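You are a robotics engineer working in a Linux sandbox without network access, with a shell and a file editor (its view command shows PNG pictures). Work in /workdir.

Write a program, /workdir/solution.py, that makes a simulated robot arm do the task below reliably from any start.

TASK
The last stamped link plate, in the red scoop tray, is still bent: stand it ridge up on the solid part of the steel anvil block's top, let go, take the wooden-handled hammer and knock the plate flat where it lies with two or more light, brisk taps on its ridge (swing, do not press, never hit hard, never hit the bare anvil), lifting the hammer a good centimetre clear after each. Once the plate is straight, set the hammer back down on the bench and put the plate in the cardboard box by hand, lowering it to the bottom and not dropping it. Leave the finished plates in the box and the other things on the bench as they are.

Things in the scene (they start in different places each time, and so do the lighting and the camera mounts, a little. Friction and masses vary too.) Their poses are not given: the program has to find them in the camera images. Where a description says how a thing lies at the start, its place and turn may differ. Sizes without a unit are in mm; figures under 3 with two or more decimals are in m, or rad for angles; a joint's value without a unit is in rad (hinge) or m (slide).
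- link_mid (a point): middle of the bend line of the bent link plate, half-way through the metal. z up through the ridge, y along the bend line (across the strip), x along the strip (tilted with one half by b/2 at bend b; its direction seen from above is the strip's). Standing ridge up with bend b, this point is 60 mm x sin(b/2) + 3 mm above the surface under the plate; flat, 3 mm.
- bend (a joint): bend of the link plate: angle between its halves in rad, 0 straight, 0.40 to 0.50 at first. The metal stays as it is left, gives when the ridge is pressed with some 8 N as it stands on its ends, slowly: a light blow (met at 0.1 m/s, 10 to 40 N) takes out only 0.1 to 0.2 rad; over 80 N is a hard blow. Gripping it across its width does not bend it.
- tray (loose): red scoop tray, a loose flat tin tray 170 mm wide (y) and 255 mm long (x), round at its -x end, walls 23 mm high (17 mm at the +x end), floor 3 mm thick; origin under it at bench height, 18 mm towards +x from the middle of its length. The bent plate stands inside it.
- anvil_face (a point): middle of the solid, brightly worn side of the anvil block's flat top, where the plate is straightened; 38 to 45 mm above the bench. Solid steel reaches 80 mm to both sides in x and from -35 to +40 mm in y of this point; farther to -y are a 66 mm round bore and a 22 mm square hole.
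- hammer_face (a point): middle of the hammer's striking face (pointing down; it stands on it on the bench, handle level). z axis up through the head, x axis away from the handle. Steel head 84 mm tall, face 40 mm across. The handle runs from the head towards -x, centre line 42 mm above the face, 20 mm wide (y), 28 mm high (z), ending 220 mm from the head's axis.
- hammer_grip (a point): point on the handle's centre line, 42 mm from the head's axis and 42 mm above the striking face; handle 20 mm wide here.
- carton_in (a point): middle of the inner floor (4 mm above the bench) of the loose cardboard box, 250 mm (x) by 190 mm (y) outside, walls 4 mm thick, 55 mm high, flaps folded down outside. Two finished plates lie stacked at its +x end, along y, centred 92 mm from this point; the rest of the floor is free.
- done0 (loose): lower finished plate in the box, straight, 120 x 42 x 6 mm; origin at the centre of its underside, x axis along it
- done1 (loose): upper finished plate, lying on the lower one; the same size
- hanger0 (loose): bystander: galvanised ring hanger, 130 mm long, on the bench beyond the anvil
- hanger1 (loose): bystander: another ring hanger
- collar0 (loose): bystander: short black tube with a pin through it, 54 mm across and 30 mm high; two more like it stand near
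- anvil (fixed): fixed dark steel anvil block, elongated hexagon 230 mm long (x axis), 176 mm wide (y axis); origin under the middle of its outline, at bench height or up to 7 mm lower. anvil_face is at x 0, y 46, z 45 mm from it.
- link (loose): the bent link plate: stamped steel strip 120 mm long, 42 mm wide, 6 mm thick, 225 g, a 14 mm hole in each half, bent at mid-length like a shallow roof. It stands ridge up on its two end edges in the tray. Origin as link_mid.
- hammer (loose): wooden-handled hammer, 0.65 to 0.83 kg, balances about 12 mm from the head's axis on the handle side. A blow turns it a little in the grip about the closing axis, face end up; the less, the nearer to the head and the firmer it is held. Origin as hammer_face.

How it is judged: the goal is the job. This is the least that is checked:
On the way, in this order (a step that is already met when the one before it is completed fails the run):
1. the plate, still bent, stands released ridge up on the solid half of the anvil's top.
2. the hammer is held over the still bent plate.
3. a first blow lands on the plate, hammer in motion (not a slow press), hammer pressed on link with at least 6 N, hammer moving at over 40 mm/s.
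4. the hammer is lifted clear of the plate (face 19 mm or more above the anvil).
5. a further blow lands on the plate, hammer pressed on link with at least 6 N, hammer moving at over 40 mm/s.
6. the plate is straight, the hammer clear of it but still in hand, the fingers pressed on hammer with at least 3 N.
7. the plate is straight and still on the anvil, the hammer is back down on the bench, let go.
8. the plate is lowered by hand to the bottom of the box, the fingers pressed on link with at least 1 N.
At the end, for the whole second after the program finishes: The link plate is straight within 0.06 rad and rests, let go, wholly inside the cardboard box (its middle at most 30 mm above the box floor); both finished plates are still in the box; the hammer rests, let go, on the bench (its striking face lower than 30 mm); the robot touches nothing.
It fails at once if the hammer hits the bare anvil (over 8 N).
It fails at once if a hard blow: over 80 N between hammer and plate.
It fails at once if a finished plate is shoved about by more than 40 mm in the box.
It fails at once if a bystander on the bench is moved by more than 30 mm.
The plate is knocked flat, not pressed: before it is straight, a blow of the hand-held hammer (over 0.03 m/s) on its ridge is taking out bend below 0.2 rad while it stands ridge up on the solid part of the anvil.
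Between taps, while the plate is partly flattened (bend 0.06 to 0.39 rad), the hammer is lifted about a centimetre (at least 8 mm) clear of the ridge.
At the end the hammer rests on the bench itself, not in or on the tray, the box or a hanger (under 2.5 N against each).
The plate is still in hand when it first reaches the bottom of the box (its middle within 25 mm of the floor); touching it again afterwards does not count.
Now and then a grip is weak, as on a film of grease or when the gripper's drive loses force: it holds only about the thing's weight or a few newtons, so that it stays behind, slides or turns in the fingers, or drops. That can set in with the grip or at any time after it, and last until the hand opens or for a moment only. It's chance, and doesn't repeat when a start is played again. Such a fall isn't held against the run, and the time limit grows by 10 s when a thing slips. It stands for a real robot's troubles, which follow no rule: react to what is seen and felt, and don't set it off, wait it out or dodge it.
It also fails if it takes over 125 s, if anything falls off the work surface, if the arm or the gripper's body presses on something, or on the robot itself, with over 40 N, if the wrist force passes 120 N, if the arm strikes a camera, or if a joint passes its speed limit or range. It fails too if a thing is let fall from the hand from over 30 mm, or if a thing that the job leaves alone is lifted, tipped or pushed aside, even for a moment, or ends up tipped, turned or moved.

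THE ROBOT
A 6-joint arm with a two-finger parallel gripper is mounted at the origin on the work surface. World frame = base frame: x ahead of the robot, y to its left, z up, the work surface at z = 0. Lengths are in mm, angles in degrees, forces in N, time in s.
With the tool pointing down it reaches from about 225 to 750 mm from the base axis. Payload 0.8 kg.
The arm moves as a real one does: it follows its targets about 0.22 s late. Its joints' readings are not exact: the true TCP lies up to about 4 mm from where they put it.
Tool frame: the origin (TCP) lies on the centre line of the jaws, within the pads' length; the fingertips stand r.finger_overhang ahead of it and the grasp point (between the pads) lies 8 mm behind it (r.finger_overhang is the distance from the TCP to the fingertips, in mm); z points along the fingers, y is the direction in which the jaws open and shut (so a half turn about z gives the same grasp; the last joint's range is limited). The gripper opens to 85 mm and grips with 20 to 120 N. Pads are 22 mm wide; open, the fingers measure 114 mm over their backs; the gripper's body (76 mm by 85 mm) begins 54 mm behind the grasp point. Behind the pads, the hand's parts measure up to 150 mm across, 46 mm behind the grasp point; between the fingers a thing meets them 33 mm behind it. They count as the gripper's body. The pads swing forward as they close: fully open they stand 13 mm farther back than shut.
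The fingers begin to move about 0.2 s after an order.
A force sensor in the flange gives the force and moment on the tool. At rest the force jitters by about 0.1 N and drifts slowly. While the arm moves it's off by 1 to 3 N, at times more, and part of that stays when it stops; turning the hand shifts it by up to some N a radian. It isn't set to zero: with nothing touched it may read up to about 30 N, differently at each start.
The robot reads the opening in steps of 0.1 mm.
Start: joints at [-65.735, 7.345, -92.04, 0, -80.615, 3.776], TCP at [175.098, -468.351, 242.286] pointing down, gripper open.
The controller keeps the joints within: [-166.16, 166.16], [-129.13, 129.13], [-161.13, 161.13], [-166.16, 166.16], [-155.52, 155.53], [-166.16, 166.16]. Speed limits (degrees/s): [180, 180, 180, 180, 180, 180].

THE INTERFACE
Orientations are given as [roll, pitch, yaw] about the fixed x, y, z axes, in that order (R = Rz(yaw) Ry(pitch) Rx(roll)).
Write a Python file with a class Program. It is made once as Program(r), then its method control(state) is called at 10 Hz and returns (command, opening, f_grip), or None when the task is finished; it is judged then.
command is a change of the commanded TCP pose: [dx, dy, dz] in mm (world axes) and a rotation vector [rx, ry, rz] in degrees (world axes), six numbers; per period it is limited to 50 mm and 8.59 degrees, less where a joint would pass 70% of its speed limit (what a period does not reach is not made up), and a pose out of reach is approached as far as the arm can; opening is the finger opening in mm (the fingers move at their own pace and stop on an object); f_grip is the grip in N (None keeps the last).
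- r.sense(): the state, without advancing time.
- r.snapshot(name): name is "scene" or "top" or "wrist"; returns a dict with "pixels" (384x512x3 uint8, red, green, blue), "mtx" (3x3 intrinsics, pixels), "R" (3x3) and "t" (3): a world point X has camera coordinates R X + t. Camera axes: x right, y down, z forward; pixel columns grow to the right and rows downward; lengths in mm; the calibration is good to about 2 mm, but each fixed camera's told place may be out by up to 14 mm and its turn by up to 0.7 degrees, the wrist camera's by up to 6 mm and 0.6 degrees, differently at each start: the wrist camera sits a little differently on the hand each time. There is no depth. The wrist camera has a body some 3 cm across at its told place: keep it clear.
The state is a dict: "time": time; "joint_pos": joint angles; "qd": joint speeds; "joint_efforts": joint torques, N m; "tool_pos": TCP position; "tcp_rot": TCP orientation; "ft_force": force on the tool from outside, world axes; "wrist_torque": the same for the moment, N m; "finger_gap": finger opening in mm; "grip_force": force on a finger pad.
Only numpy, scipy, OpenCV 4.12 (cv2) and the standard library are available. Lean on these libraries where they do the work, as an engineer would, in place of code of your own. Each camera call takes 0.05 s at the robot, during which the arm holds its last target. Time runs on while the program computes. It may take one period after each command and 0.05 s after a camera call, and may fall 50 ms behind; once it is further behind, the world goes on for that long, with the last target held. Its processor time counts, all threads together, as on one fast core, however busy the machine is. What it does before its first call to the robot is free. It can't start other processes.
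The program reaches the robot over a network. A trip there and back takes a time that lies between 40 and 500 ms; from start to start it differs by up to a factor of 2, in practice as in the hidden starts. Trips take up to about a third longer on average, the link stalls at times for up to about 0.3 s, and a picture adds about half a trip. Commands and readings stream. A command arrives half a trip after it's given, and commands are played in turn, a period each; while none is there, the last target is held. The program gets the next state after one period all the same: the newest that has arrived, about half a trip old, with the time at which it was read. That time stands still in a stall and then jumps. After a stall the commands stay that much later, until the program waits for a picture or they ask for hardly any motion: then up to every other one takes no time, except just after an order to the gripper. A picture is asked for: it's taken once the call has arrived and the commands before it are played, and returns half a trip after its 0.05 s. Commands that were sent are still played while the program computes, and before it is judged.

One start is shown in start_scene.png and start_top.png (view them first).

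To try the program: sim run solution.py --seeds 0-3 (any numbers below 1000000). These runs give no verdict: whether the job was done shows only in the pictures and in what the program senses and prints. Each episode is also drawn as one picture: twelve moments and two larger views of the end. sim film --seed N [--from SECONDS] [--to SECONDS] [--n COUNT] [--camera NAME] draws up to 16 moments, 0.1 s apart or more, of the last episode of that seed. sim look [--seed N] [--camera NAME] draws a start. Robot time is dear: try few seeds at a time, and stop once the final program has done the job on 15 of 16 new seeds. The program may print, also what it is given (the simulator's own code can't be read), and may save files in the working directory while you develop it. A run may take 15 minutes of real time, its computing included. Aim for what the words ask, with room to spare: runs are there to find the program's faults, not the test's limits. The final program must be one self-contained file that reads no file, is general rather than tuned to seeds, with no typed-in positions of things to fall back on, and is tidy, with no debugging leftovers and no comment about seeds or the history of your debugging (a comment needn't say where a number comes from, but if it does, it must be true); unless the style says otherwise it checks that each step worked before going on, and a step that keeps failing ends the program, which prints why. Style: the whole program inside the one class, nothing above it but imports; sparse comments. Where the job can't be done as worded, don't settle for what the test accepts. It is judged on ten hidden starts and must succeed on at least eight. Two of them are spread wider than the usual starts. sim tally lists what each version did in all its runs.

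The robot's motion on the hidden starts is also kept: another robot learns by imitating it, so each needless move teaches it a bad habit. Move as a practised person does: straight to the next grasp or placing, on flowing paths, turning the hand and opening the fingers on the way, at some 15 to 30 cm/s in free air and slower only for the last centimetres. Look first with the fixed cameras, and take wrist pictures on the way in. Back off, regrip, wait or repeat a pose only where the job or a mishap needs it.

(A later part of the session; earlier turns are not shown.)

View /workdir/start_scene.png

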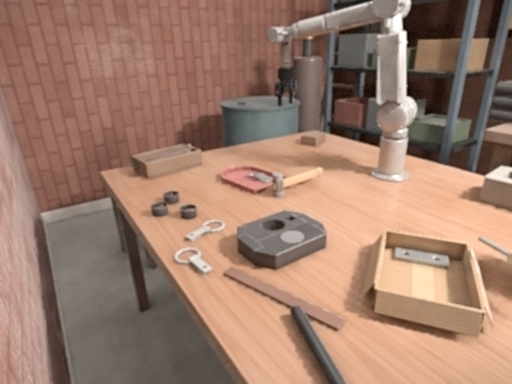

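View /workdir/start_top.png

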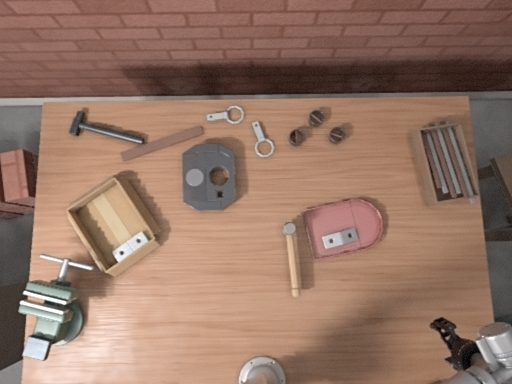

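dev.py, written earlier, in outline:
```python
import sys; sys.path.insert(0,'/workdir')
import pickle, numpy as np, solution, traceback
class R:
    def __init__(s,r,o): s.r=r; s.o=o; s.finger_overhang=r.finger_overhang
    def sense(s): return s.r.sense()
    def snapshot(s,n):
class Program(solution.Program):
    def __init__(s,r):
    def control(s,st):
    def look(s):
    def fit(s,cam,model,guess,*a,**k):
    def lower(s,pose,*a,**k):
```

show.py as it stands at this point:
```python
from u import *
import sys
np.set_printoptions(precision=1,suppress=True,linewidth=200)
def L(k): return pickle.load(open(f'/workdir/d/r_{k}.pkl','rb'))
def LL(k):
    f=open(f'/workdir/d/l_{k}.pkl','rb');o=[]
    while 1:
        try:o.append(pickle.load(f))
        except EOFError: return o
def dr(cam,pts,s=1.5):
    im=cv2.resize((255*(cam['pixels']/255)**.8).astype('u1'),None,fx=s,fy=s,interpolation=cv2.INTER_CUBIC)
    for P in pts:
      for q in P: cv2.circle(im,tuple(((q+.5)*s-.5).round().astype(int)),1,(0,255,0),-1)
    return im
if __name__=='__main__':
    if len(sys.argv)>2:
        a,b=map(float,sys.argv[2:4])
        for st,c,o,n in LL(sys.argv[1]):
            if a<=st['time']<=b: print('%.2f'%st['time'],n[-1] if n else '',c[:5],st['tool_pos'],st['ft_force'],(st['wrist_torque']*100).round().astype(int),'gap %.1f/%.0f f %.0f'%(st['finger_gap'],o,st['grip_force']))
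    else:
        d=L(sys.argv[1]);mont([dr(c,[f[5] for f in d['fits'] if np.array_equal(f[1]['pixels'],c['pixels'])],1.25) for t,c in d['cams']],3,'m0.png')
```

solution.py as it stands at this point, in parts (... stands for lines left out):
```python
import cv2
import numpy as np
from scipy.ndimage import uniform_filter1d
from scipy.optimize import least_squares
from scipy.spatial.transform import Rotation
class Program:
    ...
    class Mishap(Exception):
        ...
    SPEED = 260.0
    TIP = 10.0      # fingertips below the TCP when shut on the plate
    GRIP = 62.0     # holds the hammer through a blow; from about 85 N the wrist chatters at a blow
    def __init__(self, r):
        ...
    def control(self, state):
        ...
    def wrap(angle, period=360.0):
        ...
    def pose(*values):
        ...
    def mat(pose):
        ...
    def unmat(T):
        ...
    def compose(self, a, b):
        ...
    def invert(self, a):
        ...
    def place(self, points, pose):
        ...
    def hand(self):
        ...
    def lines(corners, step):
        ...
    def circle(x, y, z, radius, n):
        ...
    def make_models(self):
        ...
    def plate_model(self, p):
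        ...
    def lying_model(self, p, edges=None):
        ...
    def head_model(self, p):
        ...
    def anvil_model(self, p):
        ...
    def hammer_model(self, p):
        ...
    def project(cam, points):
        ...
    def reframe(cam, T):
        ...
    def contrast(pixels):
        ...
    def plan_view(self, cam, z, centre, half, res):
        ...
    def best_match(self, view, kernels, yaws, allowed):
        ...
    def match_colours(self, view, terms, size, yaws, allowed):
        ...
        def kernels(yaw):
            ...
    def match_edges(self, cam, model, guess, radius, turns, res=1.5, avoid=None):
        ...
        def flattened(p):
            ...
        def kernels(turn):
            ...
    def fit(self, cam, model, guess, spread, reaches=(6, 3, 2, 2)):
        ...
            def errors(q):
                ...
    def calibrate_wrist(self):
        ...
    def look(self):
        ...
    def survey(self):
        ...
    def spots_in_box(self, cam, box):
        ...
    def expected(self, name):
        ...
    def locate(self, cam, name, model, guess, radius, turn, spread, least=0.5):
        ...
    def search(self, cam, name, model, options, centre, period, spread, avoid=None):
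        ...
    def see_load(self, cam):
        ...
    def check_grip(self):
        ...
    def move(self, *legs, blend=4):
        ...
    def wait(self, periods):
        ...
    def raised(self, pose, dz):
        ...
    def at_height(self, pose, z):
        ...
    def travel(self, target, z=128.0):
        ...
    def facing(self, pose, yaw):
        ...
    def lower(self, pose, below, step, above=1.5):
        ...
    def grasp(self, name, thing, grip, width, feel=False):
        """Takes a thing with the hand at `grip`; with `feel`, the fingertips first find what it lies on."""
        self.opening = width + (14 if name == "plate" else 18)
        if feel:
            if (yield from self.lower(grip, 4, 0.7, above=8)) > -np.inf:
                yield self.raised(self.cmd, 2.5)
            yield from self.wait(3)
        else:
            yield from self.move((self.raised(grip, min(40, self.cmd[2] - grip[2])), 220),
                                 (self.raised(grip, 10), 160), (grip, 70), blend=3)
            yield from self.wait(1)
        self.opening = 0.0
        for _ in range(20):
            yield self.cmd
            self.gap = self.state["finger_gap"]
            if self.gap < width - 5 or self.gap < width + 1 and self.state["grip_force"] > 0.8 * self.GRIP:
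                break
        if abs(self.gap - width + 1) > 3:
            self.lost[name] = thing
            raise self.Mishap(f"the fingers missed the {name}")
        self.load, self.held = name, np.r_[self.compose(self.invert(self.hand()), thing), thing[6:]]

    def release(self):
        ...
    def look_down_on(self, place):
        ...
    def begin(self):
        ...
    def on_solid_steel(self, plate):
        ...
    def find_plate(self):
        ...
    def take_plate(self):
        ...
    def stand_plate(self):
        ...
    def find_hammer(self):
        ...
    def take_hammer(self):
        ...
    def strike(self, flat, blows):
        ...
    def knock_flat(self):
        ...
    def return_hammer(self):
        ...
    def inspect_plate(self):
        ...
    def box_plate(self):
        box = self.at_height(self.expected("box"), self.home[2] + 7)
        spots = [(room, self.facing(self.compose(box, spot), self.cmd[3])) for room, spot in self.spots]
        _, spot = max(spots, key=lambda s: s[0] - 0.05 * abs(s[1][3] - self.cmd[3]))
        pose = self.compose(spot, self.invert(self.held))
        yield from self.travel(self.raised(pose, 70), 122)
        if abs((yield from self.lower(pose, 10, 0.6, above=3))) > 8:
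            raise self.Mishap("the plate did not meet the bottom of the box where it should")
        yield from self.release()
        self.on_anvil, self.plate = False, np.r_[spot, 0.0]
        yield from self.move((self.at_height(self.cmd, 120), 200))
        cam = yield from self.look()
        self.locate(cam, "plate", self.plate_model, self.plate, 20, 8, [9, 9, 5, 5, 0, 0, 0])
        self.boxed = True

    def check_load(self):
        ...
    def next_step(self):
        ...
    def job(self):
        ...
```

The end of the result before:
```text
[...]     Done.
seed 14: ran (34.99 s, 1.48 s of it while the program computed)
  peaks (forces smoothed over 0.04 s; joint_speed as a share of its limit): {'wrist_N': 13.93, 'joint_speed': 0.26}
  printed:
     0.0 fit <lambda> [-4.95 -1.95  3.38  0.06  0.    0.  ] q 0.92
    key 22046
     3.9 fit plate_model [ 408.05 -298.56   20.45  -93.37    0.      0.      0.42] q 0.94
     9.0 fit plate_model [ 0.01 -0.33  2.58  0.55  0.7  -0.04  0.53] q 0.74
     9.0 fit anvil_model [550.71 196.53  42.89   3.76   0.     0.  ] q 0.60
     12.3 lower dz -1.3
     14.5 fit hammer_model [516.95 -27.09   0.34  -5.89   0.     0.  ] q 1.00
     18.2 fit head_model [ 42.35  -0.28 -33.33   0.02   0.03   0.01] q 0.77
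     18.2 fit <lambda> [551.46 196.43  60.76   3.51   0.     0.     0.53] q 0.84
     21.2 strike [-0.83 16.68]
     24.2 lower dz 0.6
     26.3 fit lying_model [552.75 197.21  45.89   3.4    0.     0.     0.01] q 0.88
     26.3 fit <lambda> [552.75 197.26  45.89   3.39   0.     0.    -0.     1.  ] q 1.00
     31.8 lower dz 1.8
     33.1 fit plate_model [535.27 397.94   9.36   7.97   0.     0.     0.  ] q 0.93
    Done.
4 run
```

```bash
cd /workdir; python3 - <<'E'
s=open('solution.py').read()
def rep(a,b):
    global s
    assert s.count(a)==1,a
    s=s.replace(a,b)
rep('(14 if name == "plate" else 18)','(11 if name == "plate" else 16)')
rep("self.home[2] + 7)","self.home[2] + 8)")
rep("pose, 10, 0.6, above=3","pose, 10, 0.5, above=2.5")
open('solution.py','w').write(s)
E
cat > inj.py <<'E'
import sys; sys.path.insert(0,'/workdir')
import dev, numpy as np, json
PLAN=json.load(open('/workdir/plan.json'))
class Program(dev.Program):
    n=0; done=False
    def control(s,st):
        c=super().control(st)
        p=PLAN.get(str(s.key))
        if c is None or not p: return c
        step,start,dur,extra=p
        if step in s.log[-1][3] or s.n: s.n+=1
        if start<=s.n<start+dur and s.load:
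            if s.n==start: print('INJECT',st['time'],s.cmd)
            return c[0],{'plate':42,'hammer':20}[s.load]+extra,c[2]
        return c
E
cat > ex3.py <<'E'
import sys; sys.path.insert(0,'/workdir')
import dev, numpy as np
class Program(dev.Program):
    def side(s,plate):
        g=np.r_[s.raised(plate,-60*np.sin(plate[6]/2)),plate[6]]
        yield from s.travel(s.raised(s.compose(g,s.pose(-15,-45)),95)); yield from s.wait(5)
        cam=yield from s.look()
        p=s.locate(cam,'plate',s.lying_model,g,20,8,[9,9,3,5,0,0,.1],.3)
        print('SIDE b',s.fit(cam,lambda p:s.lying_model(p,s.side_edges*[1,p[7],1]),np.r_[p,1],[0,3,0,2,0,0,.2,.03],(5,3,2,2))[0][6])
    def take_plate(s):
        yield from s.side(s.facing(s.plate,0)); yield from super().take_plate()
    def take_hammer(s):
        yield from s.side(s.plate); s.next_step=lambda:None
E
sim run ex3.py --seeds 11-12 | grep -E "SIDE|seed|lower"
echo '{"3779":["stand_plate",10,4,3],"9405":["knock_flat",9,6,1.5],"27724":["box_plate",12,4,3],"20770":["knock_flat",7,1,0.2]}' > plan.json; sim run inj.py --seeds 0-3 | grep -v "fit <l"
```

```text
seed 11: ran (18.31 s, 1.32 s of it while the program computed)
    SIDE b 0.4123924803324147
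     14.5 lower dz 0.5
    SIDE b 0.4103162577224995
seed 12: ran (17.62 s, 1.4 s of it while the program computed)
    SIDE b 0.4164395611389279
     13.7 lower dz -1.1
    SIDE b 0.4063732191815585
seed 11 drawn, picture: /workdir/pics/film_47_11.png
seed 12 drawn, picture: /workdir/pics/film_47_12.png
seed 0: ran (47.93 s, 2.35 s of it while the program computed)
  peaks (forces smoothed over 0.04 s; joint_speed as a share of its limit): {'wrist_N': 15.15, 'joint_speed': 0.53}
  printed:
    key 3779
     6.4 fit plate_model [448.41 491.76  21.54 -88.99   0.     0.     0.45] q 0.94
    INJECT 9.2333 [459.64 423.05 128.5  -66.83  -0.    -0.  ]
    stand_plate: the plate slipped from the fingers
     11.8 fit plate_model [459.71 419.34  28.22 114.74  10.22  -0.83   0.35] q 0.98
     11.8 fit plate_model [459.73 419.31  28.24 114.75  10.37  -0.98   0.34] q 0.97
     11.8 fit plate_model [459.7  419.33  28.29 114.72  10.15  -0.95   0.35] q 0.98
     11.8 fit plate_model [459.73 419.33  28.27 114.75  10.34  -0.92   0.34] q 0.98
     11.8 fit plate_model [466.45 407.97  40.14 114.44   2.8  -10.8    0.13] q 0.61
     11.8 fit plate_model [459.73 419.33  28.15 114.73  10.37  -0.99   0.34] q 0.97
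     14.0 fit plate_model [459.35 418.35  28.91 -65.33 -10.25   0.83   0.37] q 0.95
     15.9 lower dz 8.1
     19.0 fit plate_model [-1.36 -0.18 -5.8  -0.17  0.37  0.87  0.39] q 0.78
     19.0 fit anvil_model [495.16 255.07  44.57   2.47   0.     0.  ] q 0.69
     21.4 lower dz 0.8
     23.9 fit hammer_model [575.28 -94.22   1.15  -1.98   0.     0.  ] q 0.88
     28.4 fit head_model [ 42.62  -0.61 -34.06   0.     0.04   0.02] q 0.73
     31.4 strike [-1.02 19.57]
     35.0 lower dz 0.1
     37.6 fit lying_model [497.64 256.16  47.57   2.75   0.     0.     0.01] q 0.87
     44.7 lower dz -0.4
     46.1 fit plate_model [ 432.44 -309.03    8.64   21.83    0.      0.      0.  ] q 0.90
    Done.
seed 1: ran (51.07 s, 11.18 s of it while the program computed)
  peaks (forces smoothed over 0.04 s; joint_speed as a share of its limit): {'wrist_N': 8.56, 'joint_speed': 0.44}
  printed:
    key 9405
     4.4 fit plate_model [ 495.1  -381.61   21.74   42.9     0.      0.      0.46] q 0.88
     10.1 fit plate_model [ 1.1  -0.13  3.68  0.25  0.56  0.08  0.56] q 0.73
     10.1 fit anvil_model [637.25 200.43  46.75  10.6    0.     0.  ] q 0.55
     13.2 lower dz 0.1
     15.3 fit hammer_model [667.65 -14.06   1.62   3.7    0.     0.  ] q 0.92
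    INJECT 18.4083 [615.05  58.99 122.72   3.7   -0.01  -0.  ]
    knock_flat: the grip on the hammer has weakened
     19.7 fit head_model [ 43.48   5.52 -30.84  -0.     0.03   0.01] q 0.31
     19.7 fit head_model [  2.2   -4.07 -51.14  -0.    45.03   0.01] q 0.33
     19.7 fit head_model [  6.74  -4.14 -56.61  -0.    40.03   0.01] q 0.35
     19.7 fit head_model [ 11.66  -4.25 -61.82  -0.    35.03   0.01] q 0.38
     19.7 fit head_model [  6.65  -4.22 -56.37  -0.    40.03   0.01] q 0.33
    check_load: the hammer is not to be seen in the hand
    check_load: the hammer slipped from the fingers
     22.3 fit hammer_model [659.33  50.39 -10.1  106.08   0.     0.  ] q 0.54
     22.3 fit hammer_model [659.32  51.16  -8.56 103.53   0.     0.  ] q 0.54
     22.3 fit hammer_model [556.64 295.67  44.57 278.     0.     0.  ] q 0.33
     22.3 fit hammer_model [567.62 287.69  60.72 278.03   0.     0.  ] q 0.30
    find_hammer: the hammer cannot be found
     26.4 fit hammer_model [659.4   50.46  -9.96 105.99   0.     0.  ] q 0.54
     26.4 fit hammer_model [659.58  50.96  -8.97 103.26   0.     0.  ] q 0.60
     26.4 fit hammer_model [554.81 310.26  42.76 275.98   0.     0.  ] q 0.17
     26.4 fit hammer_model [564.06 290.24  55.52 277.97   0.     0.  ] q 0.33
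     30.9 fit hammer_model [653.42  40.58 -17.95  96.53   0.     0.  ] q 0.36
    take_hammer: the hammer is not where it was expected
     33.9 fit hammer_model [668.87  12.33  18.82 350.98   0.     0.  ] q 0.43
     33.9 fit hammer_model [679.91 100.43  36.76 305.71   0.     0.  ] q 0.47
     33.9 fit hammer_model [686.48  99.33  54.8  305.59   0.     0.  ] q 0.54
     33.9 fit hammer_model [798.04   2.91  58.14 227.99   0.     0.  ] q 0.56
     39.3 fit hammer_model [792.76  27.25  48.58 223.57   0.     0.  ] q 0.47
    take_hammer: the hammer is not where it was expected
     42.7 fit hammer_model [660.     0.06  13.92  -1.43   0.     0.  ] q 0.39
     42.7 fit hammer_model [664.13  -7.34  34.09 357.04   0.     0.  ] q 0.36
     42.7 fit hammer_model [665.01  -9.41  40.52 355.26   0.     0.  ] q 0.40
     42.7 fit hammer_model [795.07  25.28  23.34 227.94   0.     0.  ] q 0.33
    find_hammer: the hammer cannot be found
     47.0 fit hammer_model [660.96  -2.8   21.52  -1.61   0.     0.  ] q 0.35
     47.0 fit hammer_model [666.53 -10.8   44.04 355.87   0.     0.  ] q 0.40
     47.0 fit hammer_model [666.38 -10.82  44.19 354.76   0.     0.  ] q 0.40
     47.0 fit hammer_model [795.31  25.56  22.68 227.94   0.     0.  ] q 0.33
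    find_hammer: the hammer cannot be found
    Stopped, as this step keeps failing.
seed 2: ran (51.04 s, 1.88 s of it while the program computed)
  peaks (forces smoothed over 0.04 s; joint_speed as a share of its limit): {'wrist_N': 24.85, 'joint_speed': 0.25}
  printed:
    key 27724
     6.7 fit plate_model [493.84 477.62  20.47 -13.01   0.     0.     0.42] q 0.91
     11.2 fit plate_model [-0.26  0.08  0.54 -0.02  0.07 -0.05  0.39] q 0.79
     11.2 fit anvil_model [475.72 220.38  45.52  -3.87   0.     0.  ] q 0.72
     14.2 lower dz -0.3
     16.8 fit hammer_model [645.99 -84.38   1.27 -13.47   0.     0.  ] q 0.98
     21.3 fit head_model [ 42.29   0.35 -33.81  -0.02   0.04  -0.01] q 0.75
     24.3 strike [-1.2  30.28]
     27.9 lower dz 0.3
     30.4 fit lying_model [477.68 220.14  48.52  -3.51   0.     0.    -0.02] q 0.92
    INJECT 33.7167 [497.04  39.83 122.     1.88  -0.03   0.  ]
    box_plate: the plate slipped from the fingers
     36.5 fit plate_model [500.19  37.49   7.64   5.16   0.03  -0.13   0.08] q 0.95
     36.5 fit plate_model [500.19  37.49   7.63   5.16   0.02  -0.13   0.08] q 0.95
     36.5 fit plate_model [500.18  37.49   7.66   5.16   0.06  -0.25   0.08] q 0.94
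     38.4 fit plate_model [500.03  37.73   5.89   5.19   0.53  -0.83   0.08] q 0.91
     41.8 lower dz -0.3
     47.7 lower dz 1.5
     49.1 fit plate_model [ 548.01 -433.72    8.77   16.05    0.      0.      0.  ] q 0.90
    Done.
seed 3: ran (43.22 s, 3.37 s of it while the program computed)
  peaks (forces smoothed over 0.04 s; joint_speed as a share of its limit): {'wrist_N': 13.84, 'joint_speed': 0.37}
  printed:
    key 20770
     4.1 fit plate_model [ 532.81 -324.12   23.16  -77.26    0.      0.      0.49] q 0.96
     9.0 fit plate_model [-0.39  0.13 -1.43  0.03  0.18 -0.03  0.42] q 0.79
     9.0 fit anvil_model [680.05 132.31  42.29   8.85   0.     0.  ] q 0.63
     11.6 lower dz 0.3
     13.7 fit hammer_model [704.3  -64.33   1.26  -0.14   0.     0.  ] q 0.92
    INJECT 16.2583 [658.23 -31.14 116.9   -0.15  -0.    -0.  ]
    knock_flat: the grip on the hammer has weakened
    check_load: the hammer slipped from the fingers
     19.0 fit hammer_model [706.7  -22.52   2.    47.08   0.     0.  ] q 0.81
     19.0 fit hammer_model [706.8  -22.55   2.41  46.9    0.     0.  ] q 0.83
     19.0 fit hammer_model [710.79 -21.49  16.8   46.68   0.     0.  ] q 0.84
     19.0 fit hammer_model [713.78 -22.11  27.71 176.32   0.     0.  ] q 0.46
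     22.5 fit hammer_model [706.7  -21.43   2.6   46.89   0.     0.  ] q 0.94
     26.2 fit head_model [ 42.12  -0.3  -35.73   0.     0.04   0.06] q 0.67
     29.0 strike [-1.44 23.55]
     31.9 lower dz -0.2
     33.8 fit lying_model [682.82 133.09  45.29   9.18   0.     0.     0.01] q 0.86
     40.0 lower dz -0.5
     41.4 fit plate_model [476.44 383.01   9.07  42.08   0.     0.     0.  ] q 0.82
    Done.
seed 0 drawn, picture: /workdir/pics/film_51_0.png
seed 1 drawn, picture: /workdir/pics/film_51_1.png
seed 2 drawn, picture: /workdir/pics/film_51_2.png
seed 3 drawn, picture: /workdir/pics/film_51_3.png
4 run
```

```bash
cd /workdir; python3 -c "
from show import *
d=L(9405);e=L(3779);f=L(20770)
mont([d['cams'][j][1]['pixels'] for j in(3,4,6,7)]+[e['cams'][1][1]['pixels'],f['cams'][3][1]['pixels']],3,'m0.png')"; sim film --seed 1 --from 18.6 --to 22 --n 12 --camera scene; python3 show.py 9405 18.3 21.5 | cut -c1-140
```

View /workdir/m0.png

```text
picture: /workdir/pics/part_2_1.png
18.32 move [618.6  33.8 122.7   3.7  -0. ] [623.5 -16.8  37.6] [  2.4  -1.4 -11.2] [-1 27 -2] gap 19.2/0 f 61
18.41 move [615.   59.  122.7   3.7  -0. ] [622.6 -16.8  44.8] [  2.5  -2.1 -11.7] [-2 30 -2] gap 19.2/0 f 61
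18.52 move [611.5  84.2 122.7   3.7  -0. ] [624.5 -16.7  62.4] [ 1.8 -1.6 -9.9] [-4 22 -2] gap 19.2/0 f 61
18.61 move [607.9 109.4 122.7   3.7  -0. ] [625.5 -15.9  77.2] [ 2.5 -1.4 -9.7] [-6 21 -2] gap 19.2/0 f 61
18.73 move [604.4 134.7 122.7   3.7  -0. ] [625.5 -10.9  97.1] [ 2.  -3.4 -9.3] [-12  22  -3] gap 19.2/0 f 61
18.83 move [600.8 159.9 122.7   3.7  -0. ] [624.2  -1.2 108.7] [ 2.1 -2.8 -8.8] [-14  21  -4] gap 19.2/0 f 61
18.85 move [598.1 178.8 122.7   3.7  -0. ] [623.9   0.9 110.3] [ 3.  -2.3 -9. ] [-13  21  -4] gap 19.2/0 f 61
19.02 move [596.4 191.4 122.7   3.7  -0. ] [620.2  32.9 120.3] [ 2.2 -2.2 -9.5] [-7 21 -2] gap 19.2/0 f 61
19.11 move [596.4 191.4 122.7   3.7  -0. ] [618.5  52.  123.3] [ 2.2 -2.3 -2.9] [-1  2 -2] gap 21.4/0 f 0
19.23 move [596.4 191.4 122.7   3.7  -0. ] [614.9  82.6 125.6] [ 3.2 -2.8 -2.4] [ 0  4 -2] gap 21.4/0 f 0
19.29 move [596.4 191.4 122.7   3.7  -0. ] [612.7  97.1 125.6] [ 2.7 -1.8 -3.7] [ 0  4 -2] gap 21.4/0 f 0
19.42 move [596.4 191.4 122.7   3.7  -0. ] [607.6 128.2 126. ] [ 2.2 -1.5 -2.4] [ 1  4 -2] gap 21.4/0 f 0
19.51 wait [596.4 191.4 122.7   3.7  -0. ] [604.4 149.9 126.2] [ 2.5 -1.  -2.7] [ 3  4 -2] gap 21.4/0 f 0
19.59 wait [596.4 191.4 122.7   3.7  -0. ] [601.8 166.8 126.2] [ 1.8 -1.6 -2.6] [ 4  4 -2] gap 21.4/0 f 0
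19.72 wait [596.4 191.4 122.7   3.7  -0. ] [598.7 183.  125.2] [ 1.7 -1.2 -2.6] [ 5  4 -2] gap 10.7/41 f 0
20.48 wait [596.4 191.4 122.7   3.7  -0. ] [596.4 191.2 122.8] [ 2.3 -1.8 -3. ] [ 0  4 -2] gap 0.0/41 f 0
20.57 wait [596.4 191.4 122.7   3.7  -0. ] [596.4 191.3 122.8] [ 2.4 -2.1 -2.8] [ 0  3 -2] gap 0.0/41 f 0
20.74 move [596.9 191.1 126.5   3.7  -0. ] [596.3 191.3 122.8] [ 2.4 -2.1 -2.6] [-1  3 -3] gap 0.0/41 f 0
20.85 move [598.2 190.4 134.1   3.7  -0. ] [596.3 191.4 122.8] [ 2.3 -2.2 -2.7] [ 0  3 -3] gap 0.0/41 f 0
20.94 move [600.3 189.3 145.7   3.7  -0. ] [596.3 191.4 122.8] [ 2.4 -2.2 -2.8] [ 0  3 -3] gap 0.0/41 f 0
21.04 move [603.2 187.8 161.2   3.7  -0. ] [596.3 191.3 122.8] [ 2.1 -2.2 -2.5] [ 0  3 -3] gap 5.9/41 f 0
21.11 move [606.1 186.3 176.6   3.7  -0. ] [596.3 191.4 122.8] [ 2.3 -2.3 -2.7] [ 0  3 -3] gap 15.8/41 f 0
21.24 move [608.4 185.1 188.3   3.7  -0. ] [596.3 191.4 122.9] [ 2.4 -2.2 -2.6] [ 0  4 -2] gap 35.8/41 f 0
21.34 move [610.  184.3 196.1   3.7  -0. ] [596.3 191.3 124.1] [ 2.1 -1.7 -3.1] [ 0  3 -2] gap 40.7/41 f 0
21.41 move [610.7 183.9 200.    3.7  -0. ] [596.5 191.4 126.4] [ 2.3 -1.9 -3.1] [ 1  4 -2] gap 40.7/41 f 0
```

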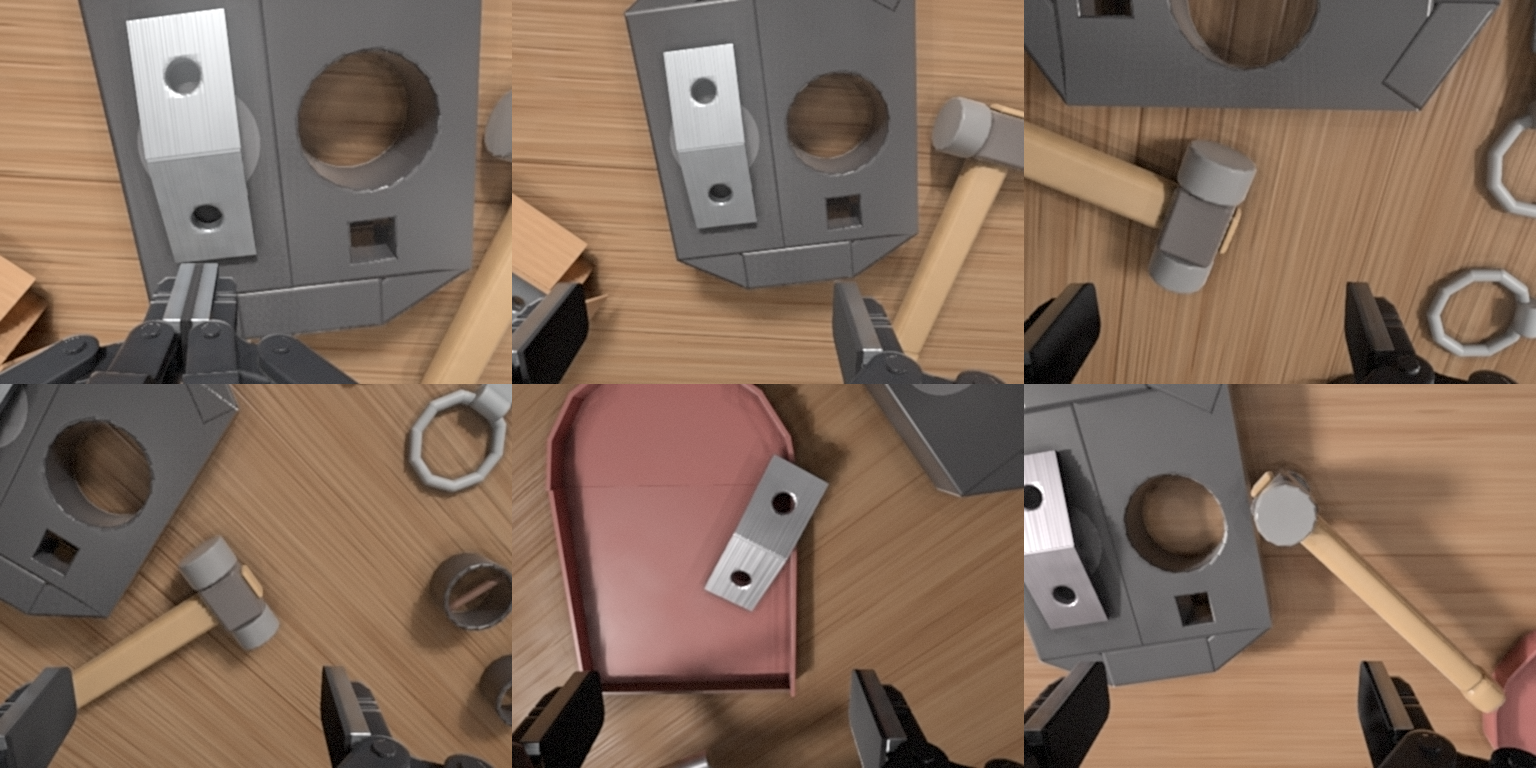

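```bash
cd /workdir; cat > ex4.py <<'E'
import sys; sys.path.insert(0,'/workdir')
import solution, numpy as np
np.set_printoptions(precision=1,suppress=True)
class Program(solution.Program):
    def job(s):
        s.cmd=s.hand()
        for p in [(650,-200,200,0),(800,-200,200,0),(700,-200,200,0)]:
            yield from s.move((s.pose(*p),200)); yield from s.wait(12); print(p,s.hand(),np.hypot(*s.hand()[:2]))
        s.cmd=s.hand()
        for p in [(700,-200,135,0),(800,-200,135,0),(700,-200,135,0)]:
            yield from s.move((s.pose(*p),200)); yield from s.wait(12); print(p,s.hand(),np.hypot(*s.hand()[:2]))
E
sim run ex4.py --seeds 1
cat > t10.py <<'E'
from show import *
import solution
np.set_printoptions(precision=1)
p=solution.Program(None)
E=np.concatenate([p.lines([(x,y,21) for x,y in [(-21,18),(-19,42),(19,42),(21,0),(19,-42),(-19,-42),(-21,-18)]],5)]+[p.lines([(-30,y,26),(-170,y,26)],6) for y in(-14,14)])
m=lambda q:p.place(E,q);ims=[]
d=L(9405)
for j in (6,7,8):
    cam=d['cams'][j][1]
    sc,g=p.match_edges(cam,m,p.pose(660,50,0),150,range(0,360,6),2.5); sc,g=p.match_edges(cam,m,g,12,range(-6,7,2))
    f,q=p.fit(cam,m,g,[15,15,12,8,0,0],(10,6,3,2,2));print(sc,g,f,q); ims.append(dr(cam,[p.project(cam,m(f)[:,0])],1.25))
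mont(ims,3,'m0.png')
E
python3 t10.py
```

View /workdir/m0.png

```text
seed 1: ran (16.04 s)
  peaks (forces smoothed over 0.04 s; joint_speed as a share of its limit): {'wrist_N': 0.98, 'joint_speed': 0.61}
  printed:
    (650, -200, 200, 0) [ 649.9 -200.2  200.1   -0.    -0.    -0. ] 679.9881798175556
    (800, -200, 200, 0) [ 768.7 -194.4  192.9    0.    -0.8   -0.2] 792.8948811912755
    (700, -200, 200, 0) [ 668.8 -194.5  192.7    0.    -0.8   -0.2] 696.5229926569914
    (700, -200, 135, 0) [ 699.9 -199.9  135.3   -0.    -0.     0. ] 727.8629667917261
    (800, -200, 135, 0) [ 782.9 -196.9  132.6   -0.    -0.6   -0.1] 807.3087023241634
    (700, -200, 135, 0) [ 683.  -196.9  132.3   -0.    -0.5   -0.1] 710.8544316104055
seed 1 drawn, picture: /workdir/pics/film_52_1.png
1 run
0.5286966 [614.  79.   0. 278.   0.   0.] [595.2  76.3  10.3 278.7   0.    0. ] 0.30952380952380953
0.63404775 [646.5  -2.5   0.  348.    0.    0. ] [647.4   1.1   9.8 348.    0.    0. ] 0.6363636363636364
0.49019736 [637.5  70.    0.   60.    0.    0. ] [635.3  70.9  -0.6  60.9   0.    0. ] 0.275
```

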